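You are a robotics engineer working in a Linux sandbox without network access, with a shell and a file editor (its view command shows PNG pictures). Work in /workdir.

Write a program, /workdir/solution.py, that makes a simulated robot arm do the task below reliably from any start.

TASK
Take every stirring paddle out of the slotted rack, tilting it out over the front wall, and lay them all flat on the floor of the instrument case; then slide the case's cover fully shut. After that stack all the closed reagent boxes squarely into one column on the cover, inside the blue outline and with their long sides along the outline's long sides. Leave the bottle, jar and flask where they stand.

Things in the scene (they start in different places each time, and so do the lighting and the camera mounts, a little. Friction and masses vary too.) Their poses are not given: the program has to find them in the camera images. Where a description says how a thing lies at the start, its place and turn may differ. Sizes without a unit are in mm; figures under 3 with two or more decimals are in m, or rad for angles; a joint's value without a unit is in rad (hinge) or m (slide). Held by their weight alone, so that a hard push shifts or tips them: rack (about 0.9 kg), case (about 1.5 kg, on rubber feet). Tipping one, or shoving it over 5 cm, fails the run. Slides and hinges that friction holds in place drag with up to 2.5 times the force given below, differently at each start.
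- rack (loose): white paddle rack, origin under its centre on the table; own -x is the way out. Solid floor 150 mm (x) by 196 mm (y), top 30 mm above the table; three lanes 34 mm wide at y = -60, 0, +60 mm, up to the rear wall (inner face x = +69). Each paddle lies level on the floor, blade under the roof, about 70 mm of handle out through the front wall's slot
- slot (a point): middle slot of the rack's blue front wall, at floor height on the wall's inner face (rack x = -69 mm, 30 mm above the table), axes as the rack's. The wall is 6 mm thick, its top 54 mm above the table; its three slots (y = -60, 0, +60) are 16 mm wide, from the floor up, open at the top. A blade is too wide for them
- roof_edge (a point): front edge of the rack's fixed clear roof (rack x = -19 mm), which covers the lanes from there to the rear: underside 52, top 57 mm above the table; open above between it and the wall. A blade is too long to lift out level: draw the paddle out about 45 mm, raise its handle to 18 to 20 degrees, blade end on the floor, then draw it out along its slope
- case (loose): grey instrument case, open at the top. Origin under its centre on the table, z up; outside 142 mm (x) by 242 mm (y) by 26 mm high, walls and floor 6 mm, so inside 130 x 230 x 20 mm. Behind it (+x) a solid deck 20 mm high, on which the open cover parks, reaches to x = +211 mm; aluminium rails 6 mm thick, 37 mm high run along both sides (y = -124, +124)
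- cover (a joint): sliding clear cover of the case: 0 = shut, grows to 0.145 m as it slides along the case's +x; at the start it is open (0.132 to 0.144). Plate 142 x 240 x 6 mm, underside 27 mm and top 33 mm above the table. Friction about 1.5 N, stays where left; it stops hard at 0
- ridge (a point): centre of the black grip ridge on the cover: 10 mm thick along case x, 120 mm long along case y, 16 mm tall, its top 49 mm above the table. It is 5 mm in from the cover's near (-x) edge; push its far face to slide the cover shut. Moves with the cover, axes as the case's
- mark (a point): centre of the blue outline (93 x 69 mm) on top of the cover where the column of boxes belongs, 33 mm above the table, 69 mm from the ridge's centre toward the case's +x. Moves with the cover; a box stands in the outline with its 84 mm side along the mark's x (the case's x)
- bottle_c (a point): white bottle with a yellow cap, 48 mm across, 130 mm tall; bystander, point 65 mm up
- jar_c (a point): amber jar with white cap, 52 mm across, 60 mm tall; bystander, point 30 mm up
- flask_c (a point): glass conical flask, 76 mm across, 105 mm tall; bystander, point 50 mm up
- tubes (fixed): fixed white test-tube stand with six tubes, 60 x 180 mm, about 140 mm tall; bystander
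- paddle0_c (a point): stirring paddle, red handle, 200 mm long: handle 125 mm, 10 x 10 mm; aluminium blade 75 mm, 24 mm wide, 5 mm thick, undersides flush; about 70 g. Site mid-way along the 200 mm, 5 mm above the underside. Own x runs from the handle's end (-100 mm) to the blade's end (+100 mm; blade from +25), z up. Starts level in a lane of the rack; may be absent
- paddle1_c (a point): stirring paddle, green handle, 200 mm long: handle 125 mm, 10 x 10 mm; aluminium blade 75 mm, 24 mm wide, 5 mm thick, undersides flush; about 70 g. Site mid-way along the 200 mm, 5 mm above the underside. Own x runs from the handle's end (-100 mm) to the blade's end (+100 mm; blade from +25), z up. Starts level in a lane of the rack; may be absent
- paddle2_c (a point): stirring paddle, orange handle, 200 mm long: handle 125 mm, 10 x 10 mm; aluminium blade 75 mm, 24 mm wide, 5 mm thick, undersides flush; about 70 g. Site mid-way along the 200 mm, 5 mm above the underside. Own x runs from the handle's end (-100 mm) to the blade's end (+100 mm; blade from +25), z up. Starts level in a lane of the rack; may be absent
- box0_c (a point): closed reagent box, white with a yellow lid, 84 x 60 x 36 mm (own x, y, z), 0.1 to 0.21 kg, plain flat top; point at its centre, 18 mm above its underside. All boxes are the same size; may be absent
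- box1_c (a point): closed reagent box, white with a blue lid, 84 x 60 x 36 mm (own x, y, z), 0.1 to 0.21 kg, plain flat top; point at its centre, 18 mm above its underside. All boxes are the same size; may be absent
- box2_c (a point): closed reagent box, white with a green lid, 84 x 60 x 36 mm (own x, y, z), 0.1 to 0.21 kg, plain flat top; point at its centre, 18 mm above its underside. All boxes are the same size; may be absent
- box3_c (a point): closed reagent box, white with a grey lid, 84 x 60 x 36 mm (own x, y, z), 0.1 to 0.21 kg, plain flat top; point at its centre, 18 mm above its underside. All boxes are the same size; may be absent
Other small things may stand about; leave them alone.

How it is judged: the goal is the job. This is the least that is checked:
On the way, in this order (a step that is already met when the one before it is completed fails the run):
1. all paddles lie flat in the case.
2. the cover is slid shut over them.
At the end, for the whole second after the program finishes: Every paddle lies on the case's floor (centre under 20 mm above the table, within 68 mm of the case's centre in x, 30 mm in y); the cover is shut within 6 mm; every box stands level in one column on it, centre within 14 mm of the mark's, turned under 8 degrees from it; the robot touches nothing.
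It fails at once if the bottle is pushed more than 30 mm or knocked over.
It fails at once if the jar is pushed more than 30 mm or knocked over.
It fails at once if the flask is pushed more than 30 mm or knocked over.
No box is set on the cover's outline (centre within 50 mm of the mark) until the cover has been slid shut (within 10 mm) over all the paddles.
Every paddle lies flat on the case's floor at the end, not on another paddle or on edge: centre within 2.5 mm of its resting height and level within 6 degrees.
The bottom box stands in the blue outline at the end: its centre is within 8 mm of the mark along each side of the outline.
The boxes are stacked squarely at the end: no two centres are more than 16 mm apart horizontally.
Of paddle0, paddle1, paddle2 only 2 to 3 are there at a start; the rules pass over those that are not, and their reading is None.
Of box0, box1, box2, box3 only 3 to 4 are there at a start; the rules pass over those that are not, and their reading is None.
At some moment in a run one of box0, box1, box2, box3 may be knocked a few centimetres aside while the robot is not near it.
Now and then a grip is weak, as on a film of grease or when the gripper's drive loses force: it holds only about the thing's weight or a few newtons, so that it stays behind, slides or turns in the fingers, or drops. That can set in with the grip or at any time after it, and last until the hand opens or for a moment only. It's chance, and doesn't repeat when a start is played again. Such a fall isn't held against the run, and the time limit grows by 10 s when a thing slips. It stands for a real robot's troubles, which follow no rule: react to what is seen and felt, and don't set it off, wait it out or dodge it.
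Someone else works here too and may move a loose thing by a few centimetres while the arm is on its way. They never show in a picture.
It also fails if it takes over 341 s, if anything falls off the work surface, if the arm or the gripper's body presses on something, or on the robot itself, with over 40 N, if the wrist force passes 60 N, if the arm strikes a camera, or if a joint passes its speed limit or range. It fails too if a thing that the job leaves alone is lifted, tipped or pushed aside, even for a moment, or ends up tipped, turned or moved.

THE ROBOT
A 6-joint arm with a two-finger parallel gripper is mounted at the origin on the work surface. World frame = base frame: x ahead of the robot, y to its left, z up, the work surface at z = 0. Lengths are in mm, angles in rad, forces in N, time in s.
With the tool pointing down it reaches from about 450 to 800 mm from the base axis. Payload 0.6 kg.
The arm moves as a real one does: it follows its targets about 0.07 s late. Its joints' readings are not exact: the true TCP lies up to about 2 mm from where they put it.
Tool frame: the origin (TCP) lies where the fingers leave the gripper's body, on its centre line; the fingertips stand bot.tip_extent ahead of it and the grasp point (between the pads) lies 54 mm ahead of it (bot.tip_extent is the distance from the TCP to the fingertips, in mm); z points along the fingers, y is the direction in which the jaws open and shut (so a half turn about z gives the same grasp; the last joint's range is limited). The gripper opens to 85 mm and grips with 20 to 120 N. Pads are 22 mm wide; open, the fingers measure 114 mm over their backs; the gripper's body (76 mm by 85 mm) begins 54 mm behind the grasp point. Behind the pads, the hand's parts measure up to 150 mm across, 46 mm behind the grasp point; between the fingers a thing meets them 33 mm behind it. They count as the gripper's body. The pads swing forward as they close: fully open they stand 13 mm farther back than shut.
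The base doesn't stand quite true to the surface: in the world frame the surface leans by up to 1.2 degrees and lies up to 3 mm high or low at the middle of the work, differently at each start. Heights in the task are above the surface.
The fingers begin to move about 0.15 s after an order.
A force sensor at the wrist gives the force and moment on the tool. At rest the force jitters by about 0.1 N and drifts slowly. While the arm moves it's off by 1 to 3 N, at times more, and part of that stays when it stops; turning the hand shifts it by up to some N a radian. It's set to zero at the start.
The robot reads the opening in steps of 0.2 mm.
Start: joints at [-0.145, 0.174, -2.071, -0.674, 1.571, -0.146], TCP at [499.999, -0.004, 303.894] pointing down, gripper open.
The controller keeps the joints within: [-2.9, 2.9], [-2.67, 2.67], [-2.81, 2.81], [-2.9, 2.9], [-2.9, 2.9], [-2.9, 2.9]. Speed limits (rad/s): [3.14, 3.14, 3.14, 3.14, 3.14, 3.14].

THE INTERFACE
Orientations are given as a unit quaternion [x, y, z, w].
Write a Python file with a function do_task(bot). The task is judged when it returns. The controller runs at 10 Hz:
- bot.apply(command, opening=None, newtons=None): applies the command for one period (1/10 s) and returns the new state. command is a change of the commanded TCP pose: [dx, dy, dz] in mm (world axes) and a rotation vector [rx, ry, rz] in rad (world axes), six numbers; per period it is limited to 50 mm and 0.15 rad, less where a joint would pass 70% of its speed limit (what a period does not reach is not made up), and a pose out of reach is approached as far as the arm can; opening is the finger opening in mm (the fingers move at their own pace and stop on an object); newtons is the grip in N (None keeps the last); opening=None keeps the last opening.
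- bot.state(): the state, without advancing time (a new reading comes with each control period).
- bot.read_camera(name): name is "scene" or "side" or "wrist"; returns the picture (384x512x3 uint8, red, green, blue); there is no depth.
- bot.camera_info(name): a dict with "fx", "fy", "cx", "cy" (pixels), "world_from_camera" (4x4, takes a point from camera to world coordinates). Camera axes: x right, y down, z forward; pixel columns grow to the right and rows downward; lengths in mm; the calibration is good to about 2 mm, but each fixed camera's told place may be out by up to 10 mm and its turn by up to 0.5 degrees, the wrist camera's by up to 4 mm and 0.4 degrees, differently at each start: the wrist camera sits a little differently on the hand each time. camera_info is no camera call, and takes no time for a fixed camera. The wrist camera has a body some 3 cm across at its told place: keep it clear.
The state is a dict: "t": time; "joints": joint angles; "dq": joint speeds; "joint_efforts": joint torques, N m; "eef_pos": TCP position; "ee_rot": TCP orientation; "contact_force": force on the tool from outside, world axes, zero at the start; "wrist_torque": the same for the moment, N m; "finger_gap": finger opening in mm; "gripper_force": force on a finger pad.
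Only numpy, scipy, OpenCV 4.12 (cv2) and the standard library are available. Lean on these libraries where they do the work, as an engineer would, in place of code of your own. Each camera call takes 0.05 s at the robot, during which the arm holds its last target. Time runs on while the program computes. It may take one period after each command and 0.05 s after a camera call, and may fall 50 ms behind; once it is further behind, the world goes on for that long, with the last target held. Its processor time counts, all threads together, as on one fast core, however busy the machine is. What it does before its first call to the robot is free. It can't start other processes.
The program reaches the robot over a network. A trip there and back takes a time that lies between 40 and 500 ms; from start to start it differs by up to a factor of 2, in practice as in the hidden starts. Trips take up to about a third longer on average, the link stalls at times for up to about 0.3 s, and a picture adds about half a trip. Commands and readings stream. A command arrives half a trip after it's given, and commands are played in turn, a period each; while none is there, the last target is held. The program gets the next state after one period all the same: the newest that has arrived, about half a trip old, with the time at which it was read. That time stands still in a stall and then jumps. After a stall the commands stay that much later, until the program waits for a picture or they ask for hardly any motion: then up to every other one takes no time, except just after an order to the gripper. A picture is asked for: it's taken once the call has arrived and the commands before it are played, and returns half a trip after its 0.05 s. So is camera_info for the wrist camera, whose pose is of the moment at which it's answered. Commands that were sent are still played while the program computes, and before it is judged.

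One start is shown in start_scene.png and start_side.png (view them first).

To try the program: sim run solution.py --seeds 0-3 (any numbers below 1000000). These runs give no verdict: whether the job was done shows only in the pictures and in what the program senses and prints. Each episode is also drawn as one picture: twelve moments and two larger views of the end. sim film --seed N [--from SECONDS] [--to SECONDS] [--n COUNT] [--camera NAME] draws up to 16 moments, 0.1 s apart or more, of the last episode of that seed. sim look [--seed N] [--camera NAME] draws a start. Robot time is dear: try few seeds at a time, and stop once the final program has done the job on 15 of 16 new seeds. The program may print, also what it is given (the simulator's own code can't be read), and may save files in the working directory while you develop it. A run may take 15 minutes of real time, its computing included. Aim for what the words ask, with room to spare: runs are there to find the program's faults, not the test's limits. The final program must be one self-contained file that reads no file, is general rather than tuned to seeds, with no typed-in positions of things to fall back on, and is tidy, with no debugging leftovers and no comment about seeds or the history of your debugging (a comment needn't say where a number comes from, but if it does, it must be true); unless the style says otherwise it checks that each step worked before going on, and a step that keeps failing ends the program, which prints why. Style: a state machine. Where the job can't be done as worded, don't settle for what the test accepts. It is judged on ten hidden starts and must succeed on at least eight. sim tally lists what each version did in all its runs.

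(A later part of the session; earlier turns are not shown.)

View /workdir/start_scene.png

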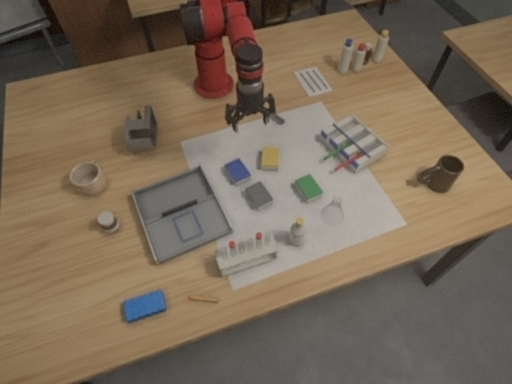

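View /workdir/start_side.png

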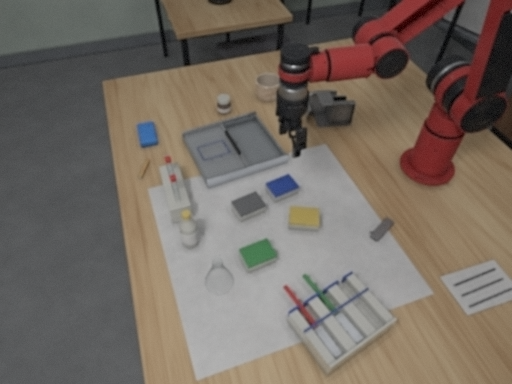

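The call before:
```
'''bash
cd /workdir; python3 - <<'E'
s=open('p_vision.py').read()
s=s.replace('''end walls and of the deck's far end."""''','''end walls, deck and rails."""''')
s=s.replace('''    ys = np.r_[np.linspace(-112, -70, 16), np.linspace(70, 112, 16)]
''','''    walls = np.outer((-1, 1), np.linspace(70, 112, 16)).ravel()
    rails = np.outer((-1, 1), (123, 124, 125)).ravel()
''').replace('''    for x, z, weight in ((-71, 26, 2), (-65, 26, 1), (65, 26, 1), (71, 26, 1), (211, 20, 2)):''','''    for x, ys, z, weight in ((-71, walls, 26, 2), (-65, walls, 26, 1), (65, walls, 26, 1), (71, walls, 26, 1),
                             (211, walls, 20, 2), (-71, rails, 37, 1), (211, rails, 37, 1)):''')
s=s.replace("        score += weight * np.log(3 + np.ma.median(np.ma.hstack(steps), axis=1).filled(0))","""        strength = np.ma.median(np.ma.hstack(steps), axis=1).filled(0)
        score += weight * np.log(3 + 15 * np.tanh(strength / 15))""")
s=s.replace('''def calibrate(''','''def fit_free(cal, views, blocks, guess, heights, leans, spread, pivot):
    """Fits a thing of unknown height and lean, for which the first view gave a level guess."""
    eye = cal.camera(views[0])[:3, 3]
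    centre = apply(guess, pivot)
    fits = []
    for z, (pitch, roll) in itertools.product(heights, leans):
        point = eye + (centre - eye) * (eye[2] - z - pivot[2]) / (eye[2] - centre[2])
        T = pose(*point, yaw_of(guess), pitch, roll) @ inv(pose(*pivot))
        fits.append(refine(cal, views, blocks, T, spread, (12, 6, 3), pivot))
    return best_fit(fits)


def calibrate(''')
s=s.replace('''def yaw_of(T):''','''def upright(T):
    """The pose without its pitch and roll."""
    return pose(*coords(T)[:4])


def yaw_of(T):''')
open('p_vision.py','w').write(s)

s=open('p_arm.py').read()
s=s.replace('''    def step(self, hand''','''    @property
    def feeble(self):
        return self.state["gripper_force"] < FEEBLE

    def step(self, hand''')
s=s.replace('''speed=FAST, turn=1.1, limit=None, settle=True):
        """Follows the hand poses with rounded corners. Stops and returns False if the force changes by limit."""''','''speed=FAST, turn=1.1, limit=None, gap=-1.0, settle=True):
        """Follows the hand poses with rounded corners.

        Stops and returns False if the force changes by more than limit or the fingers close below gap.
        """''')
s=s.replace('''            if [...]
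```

```text
seed 5: ran (72.44 s, 11.43 s of it while the program computed)
  peaks (forces smoothed over 0.04 s; joint_speed as a share of its limit): {'wrist_N': 22.05, 'joint_speed': 0.46}; upsets: ['box3 knocked at 61.9 s']
  printed:
    tag d_18037
      31.2 s    DBG cal (0, 0) [ 0.76  0.26  0.02 27.47 23.17  0.22] [-2.06 -1.2  -0.  ]
      31.2 s    DBG cal (0, 1) [ 0.99  0.23  0.09 23.35  0.28 27.34] [-1.95 -0.32 -0.  ]
      31.2 s    DBG cal (0, 2) [ 0.58  0.25  0.16  0.01 27.65 23.06] [-2.34 -1.73 -0.  ]
      31.2 s    DBG cal (1, 0) [ 0.21  0.08 27.33 23.16  0.16  0.05] [-1.65 -1.44 -0.  ]
      31.2 s    DBG cal (2, 0) [ 0.02 27.57 23.17  0.21  0.84  0.25] [-2.21 -1.1  -0.  ]
      31.2 s    DBG cal (1, 1) [ 0.13  0.03 23.38  0.07  0.14 27.33] [-1.08 -0.88 -0.  ]
      31.2 s    DBG cal (2, 1) [ 0.03 23.3   0.19  0.7   0.23 27.36] [-2.45  0.42 -0.  ]
      31.2 s    DBG cal (1, 2) [ 0.13  0.02  0.01  0.02 27.43 23.11] [-1.67 -1.62 -0.  ]
      31.2 s    the pictures of rack and case do not agree
      66.4 s    DBG cal (0, 0) [ 0.47  0.14  0.11 26.8  23.5   0.12] [-2.02 -1.04 -0.  ]
      66.4 s    DBG cal (0, 1) [ 0.18  0.11  0.03 23.47  0.09 26.9 ] [-1.67 -0.65 -0.  ]
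      66.4 s    DBG cal (0, 2) [ 0.62  0.14  0.08  0.03 27.05 23.45] [-2.09 -1.18 -0.  ]
      66.4 s    DBG cal (1, 0) [ 0.1   0.05 26.82 23.51  0.13  0.03] [-1.95 -1.14 -0.  ]
      66.4 s    DBG cal (2, 0) [ 0.02 27.   23.49  0.05  0.44  0.18] [-2.54 -0.99 -0.  ]
      66.4 s    DBG cal (1, 1) [ 0.14  0.04 23.37  0.05  0.04 26.84] [-1.58 -0.87 -0.  ]
      66.4 s    DBG cal (2, 1) [ 0.08 23.3   0.04  0.22  0.09 27.02] [-2.15 -0.32 -0.  ]
      66.4 s    DBG cal (1, 2) [ 0.07  0.01  0.02  0.04 27.04 23.51] [-2.03 -1.33 -0.  ]
      66.4 s    the pictures of rack and case do not agree
      66.4 s  giving up: the pictures of rack and case do not agree
seed 6: ran (72.94 s, 12.03 s of it while the program computed)
  peaks (forces smoothed over 0.04 s; joint_speed as a share of its limit): {'wrist_N': 26.33, 'joint_speed': 0.47}; upsets: ['box0 knocked at 21.8 s']
  printed:
    tag d_27100
      31.1 s    DBG cal (0, 0) [ 0.76  0.17  0.1  25.54 21.72 72.44] [ 0.5  -0.68  0.  ]
      31.1 s    DBG cal (0, 1) [ 0.81  0.15  0.06 21.9  71.89 25.51] [ 0.45 -0.78  0.  ]
      31.1 s    DBG cal (0, 2) [ 0.22  0.11  0.02 72.13 25.61 22.11] [ 0.42 -1.08  0.  ]
      31.1 s    DBG cal (1, 0) [ 0.12  0.05 25.42 23.12 72.68  0.13] [ 1.02 -0.92  0.  ]
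      31.1 s    DBG cal (2, 0) [ 0.02 25.47 23.12 72.69  0.36  0.17] [-0.05 -0.24  0.  ]
      31.1 s    DBG cal (1, 1) [ 0.1   0.06 22.84 72.56  0.11 25.5 ] [ 1.01 -1.08  0.  ]
      31.1 s    DBG cal (2, 1) [ 0.03 23.01 72.5   0.53  0.16 25.49] [-0.23 -0.13  0.  ]
      31.1 s    DBG cal (1, 2) [ 0.12  0.09 71.89  0.15 25.39 22.82] [ 0.75 -1.14  0.  ]
      31.1 s    the pictures of rack and case do not agree
      66.8 s    DBG cal (0, 0) [ 0.63  0.18  0.06 25.7  22.91 73.54] [ 0.47 -1.2   0.  ]
      66.8 s    DBG cal (0, 1) [ 0.6   0.18  0.08 22.77 73.72 25.7 ] [ 0.76 -1.43  0.  ]
      66.8 s    DBG cal (0, 2) [ 0.24  0.06  0.05 73.66 25.71 22.84] [ 0.5  -1.39  0.  ]
      66.8 s    DBG cal (1, 0) [ 0.08  0.06 25.63 22.96 73.75  0.05] [ 1.12 -1.04  0.  ]
      66.8 s    DBG cal (2, 0) [ 0.05 25.62 22.18 73.39  0.47  0.09] [-0.54 -0.98  0.  ]
      66.8 s    DBG cal (1, 1) [ 0.11  0.05 22.92 73.36  0.07 25.73] [ 1.11 -0.91  0.  ]
      66.8 s    DBG cal (2, 1) [ 0.05 22.19 71.94  0.52  0.08 25.81] [-0.59 -1.1   0.  ]
      66.8 s    DBG cal (1, 2) [ 0.1   0.06 73.74  0.04 25.79 22.93] [ 0.91 -1.14  0.  ]
      66.8 s    the pictures of rack and case do not agree
      66.8 s  giving up: the pictures of rack and case do not agree
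seed 7: ran (73.46 s, 11.52 s of it while the program computed)
  peaks (forces smoothed over 0.04 s; joint_speed as a share of its limit): {'wrist_N': 25.5, 'joint_speed': 0.48}; upsets: ['box1 knocked at 33.3 s']
  printed:
    tag d_92929
      31.7 s    DBG cal (0, 0) [ 1.29  0.15  0.17 27.89  0.26 72.36] [0.54 2.18 0.  ]
      31.7 s    DBG cal (0, 1) [ 1.14  0.17  0.17  0.29 70.29 27.43] [0.39 2.08 0.  ]
      31.7 s    DBG cal (0, 2) [ 0.79  0.23  0.05 81.02 27.97  0.1 ] [0.2  1.63 0.  ]
      31.7 s    DBG cal (1, 0) [ 0.13  0.16 27.1   0.19 70.62  0.01] [1.05 2.01 0.  ]
      31.7 s    DBG cal (2, 0) [ 0.03 27.6   0.26 71.5   0.96  0.27] [0.59 2.52 0.  ]
      31.7 s    DBG cal (1, 1) [ 0.09  0.07  0.07 71.14  0.06 27.65] [1.45 1.4  0.  ]
      31.7 s    DBG cal (2, 1) [ 0.08  0.24 70.48  1.12  0.26 27.32] [0.36 2.72 0.  ]
      31.7 s    DBG cal (1, 2) [ 0.04  0.01 71.93  0.12 27.33  0.06] [0.73 1.65 0.  ]
      31.7 s    the pictures of rack and case do not agree
      67.4 s    DBG cal (0, 0) [ 0.85  0.17  0.06 26.01  0.15 69.53] [0.25 1.86 0.  ]
      67.4 s    DBG cal (0, 1) [ 0.83  0.18  0.06  0.14 76.48 25.88] [0.29 1.91 0.  ]
      67.4 s    DBG cal (0, 2) [ 0.58  0.2   0.04 73.11 25.86  0.05] [0.07 1.56 0.  ]
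      67.4 s    DBG cal (1, 0) [ 0.09  0.02 26.47  0.07 68.54  0.06] [0.54 1.71 0.  ]
      67.4 s    DBG cal (2, 0) [ 0.02 25.66  0.15 63.96  0.74  0.25] [0.25 2.01 0.  ]
      67.4 s    DBG cal (1, 1) [ 0.13  0.02  0.03 69.05  0.1  25.88] [0.84 1.46 0.  ]
      67.4 s    DBG cal (2, 1) [ 0.04  0.14 73.02  0.75  0.25 26.2 ] [0.34 2.15 0.  ]
      67.4 s    DBG cal (1, 2) [ 0.05  0.03 70.8   0.01 26.06  0.03] [0.47 1.56 0.  ]
      67.4 s    the pictures of rack and case do not agree
      67.4 s  giving up: the pictures of rack and case do not agree
seed 8: ran (75.58 s, 12.34 s of it while the program computed)
  peaks (forces smoothed over 0.04 s; joint_speed as a share of its limit): {'wrist_N': 23.96, 'joint_speed': 0.51}; upsets: ['case was moved 16 mm at 14.6 s', 'box3 knocked at 17.2 s']
  printed:
    tag d_52140
      31.6 s    DBG cal (0, 0) [ 0.11  0.25  0.1  20.29 27.19 27.67] [ 1.47  1.49 -0.  ]
      31.6 s    DBG cal (0, 1) [ 0.19  0.3   0.07 27.14 27.68 20.47] [ 1.71  1.47 -0.  ]
      31.6 s    DBG cal (0, 2) [ 0.06  0.16  0.12 27.67 20.47 27.14] [ 1.46  1.26 -0.  ]
      31.6 s    DBG cal (1, 0) [ 0.22  0.09 20.28 27.14 27.7   0.19] [ 1.57  1.47 -0.  ]
      31.6 s    DBG cal (2, 0) [ 0.04 20.43 27.15 27.64  0.19  0.17] [ 0.77  1.75 -0.  ]
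      31.6 s    DBG cal (1, 1) [ 0.2   0.12 27.16 27.68  0.12 20.49] [ 2.14  1.26 -0.  ]
      31.6 s    DBG cal (2, 1) [ 0.01 27.23 27.64  0.23  0.19 20.43] [ 0.89  1.83 -0.  ]
      31.6 s    DBG cal (1, 2) [ 0.09  0.09 27.67  0.18 20.46 27.14] [ 1.61  1.23 -0.  ]
      31.6 s    the pictures of rack and case do not agree
      68.7 s    DBG cal (0, 0) [ 0.66  3.58  3.92 31.17 37.35 33.42] [ 1.72  8.02 -0.  ]
      68.7 s    DBG cal (0, 1) [ 1.34  6.81  0.33 28.16 33.64 29.32] [-0.01  6.96 -0.  ]
      68.7 s    DBG cal (0, 2) [ 0.71  0.11  0.15 33.72 30.74 37.12] [ 2.49  2.05 -0.  ]
      68.7 s    DBG cal (1, 0) [ 7.37  0.04 31.01 37.21 33.49  0.13] [2.83 6.79 0.  ]
      68.7 s    DBG cal (2, 0) [ 0.04 30.96 37.3  33.3   1.36  0.89] [ 3.67  7.1  -0.  ]
      68.7 s    DBG cal (1, 1) [ 6.75  0.08 37.03 33.7   0.1  29.13] [ 2.39  4.34 -0.  ]
      68.7 s    DBG cal (2, 1) [ 0.03 37.28 33.32  1.59  1.11 30.95] [ 3.98  6.71 -0.  ]
      68.7 s    DBG cal (1, 2) [ 0.15  0.05 33.76  0.07 30.83 36.95] [ 2.89  1.95 -0.  ]
      68.7 s    the pictures of rack and case do not agree
      68.7 s  giving up: the pictures of rack and case do not agree
seed 9: ran (72.33 s, 11.29 s of it while the program computed)
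  peaks (forces smoothed over 0.04 s; joint_speed as a share of its limit): {'wrist_N': 23.61, 'joint_speed': 0.47}; upsets: ['case was moved 22 mm at 14.2 s', 'box3 knocked at 43.3 s']
  printed:
    tag d_28432
      31.3 s    DBG cal (0, 0) [ 0.84  0.25  0.22 29.56 36.96 54.88] [ 0.78 -0.68 -0.  ]
      31.3 s    DBG cal (0, 1) [ 0.86  0.25  0.24 35.52 55.09 29.59] [ 0.78 -0.64 -0.  ]
      31.3 s    DBG cal (0, 2) [ 0.23  0.17  0.03 55.58 29.63 35.93] [ 0.41 -1.26 -0.  ]
      31.3 s    DBG cal (1, 0) [ 0.19  0.07 53.79 37.57 55.85  0.03] [ 1.31 -1.01 -0.  ]
      31.3 s    DBG cal (2, 0) [ 0.04 29.54 37.61 54.75  0.45  0.21] [-0.1  -0.18 -0.  ]
      31.3 s    DBG cal (1, 1) [ 0.21  0.08 38.14 55.68  0.02 29.53] [ 1.32 -1.12 -0.  ]
      31.3 s    DBG cal (2, 1) [ 0.03 37.98 54.85  0.32  0.18 29.67] [-0.33  0.25 -0.  ]
      31.3 s    DBG cal (1, 2) [ 0.13  0.01 55.26  0.04 26.77 37.84] [ 0.82 -1.33 -0.  ]
      31.3 s    the pictures of rack and case do not agree
      66.3 s    DBG cal (0, 0) [ 0.71  0.29  0.06 55.46 22.96 70.63] [ 0.75 -1.29 -0.  ]
      66.3 s    DBG cal (0, 1) [ 0.55  0.24  0.08 22.92 70.49 55.02] [ 0.65 -0.89 -0.  ]
      66.3 s    DBG cal (0, 2) [ 0.45  0.37  0.17 72.6  55.37 22.91] [ 0.63 -1.63 -0.  ]
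      66.3 s    DBG cal (1, 0) [ 0.23  0.11 53.59 22.89 72.33  0.08] [ 0.88 -1.64 -0.  ]
      66.3 s    DBG cal (2, 0) [ 0.02 55.48 22.98 70.78  0.61  0.27] [ 0.65 -1.16 -0.  ]
      66.3 s    DBG cal (1, 1) [ 0.21  0.04 22.95 70.59  0.15 54.78] [ 1.03 -1.41 -0.  ]
      66.3 s    DBG cal (2, 1) [ 0.03 22.71 72.65  0.31  0.25 55.42] [ 0.04 -0.39 -0.  ]
      66.3 s    DBG cal (1, 2) [ 0.19  0.   72.88  0.02 54.66 22.9 ] [ 0.9  -1.82 -0.  ]
      66.3 s    the pictures of rack and case do not agree
      66.3 s  giving up: the pictures of rack and case do not agree
5 run
```

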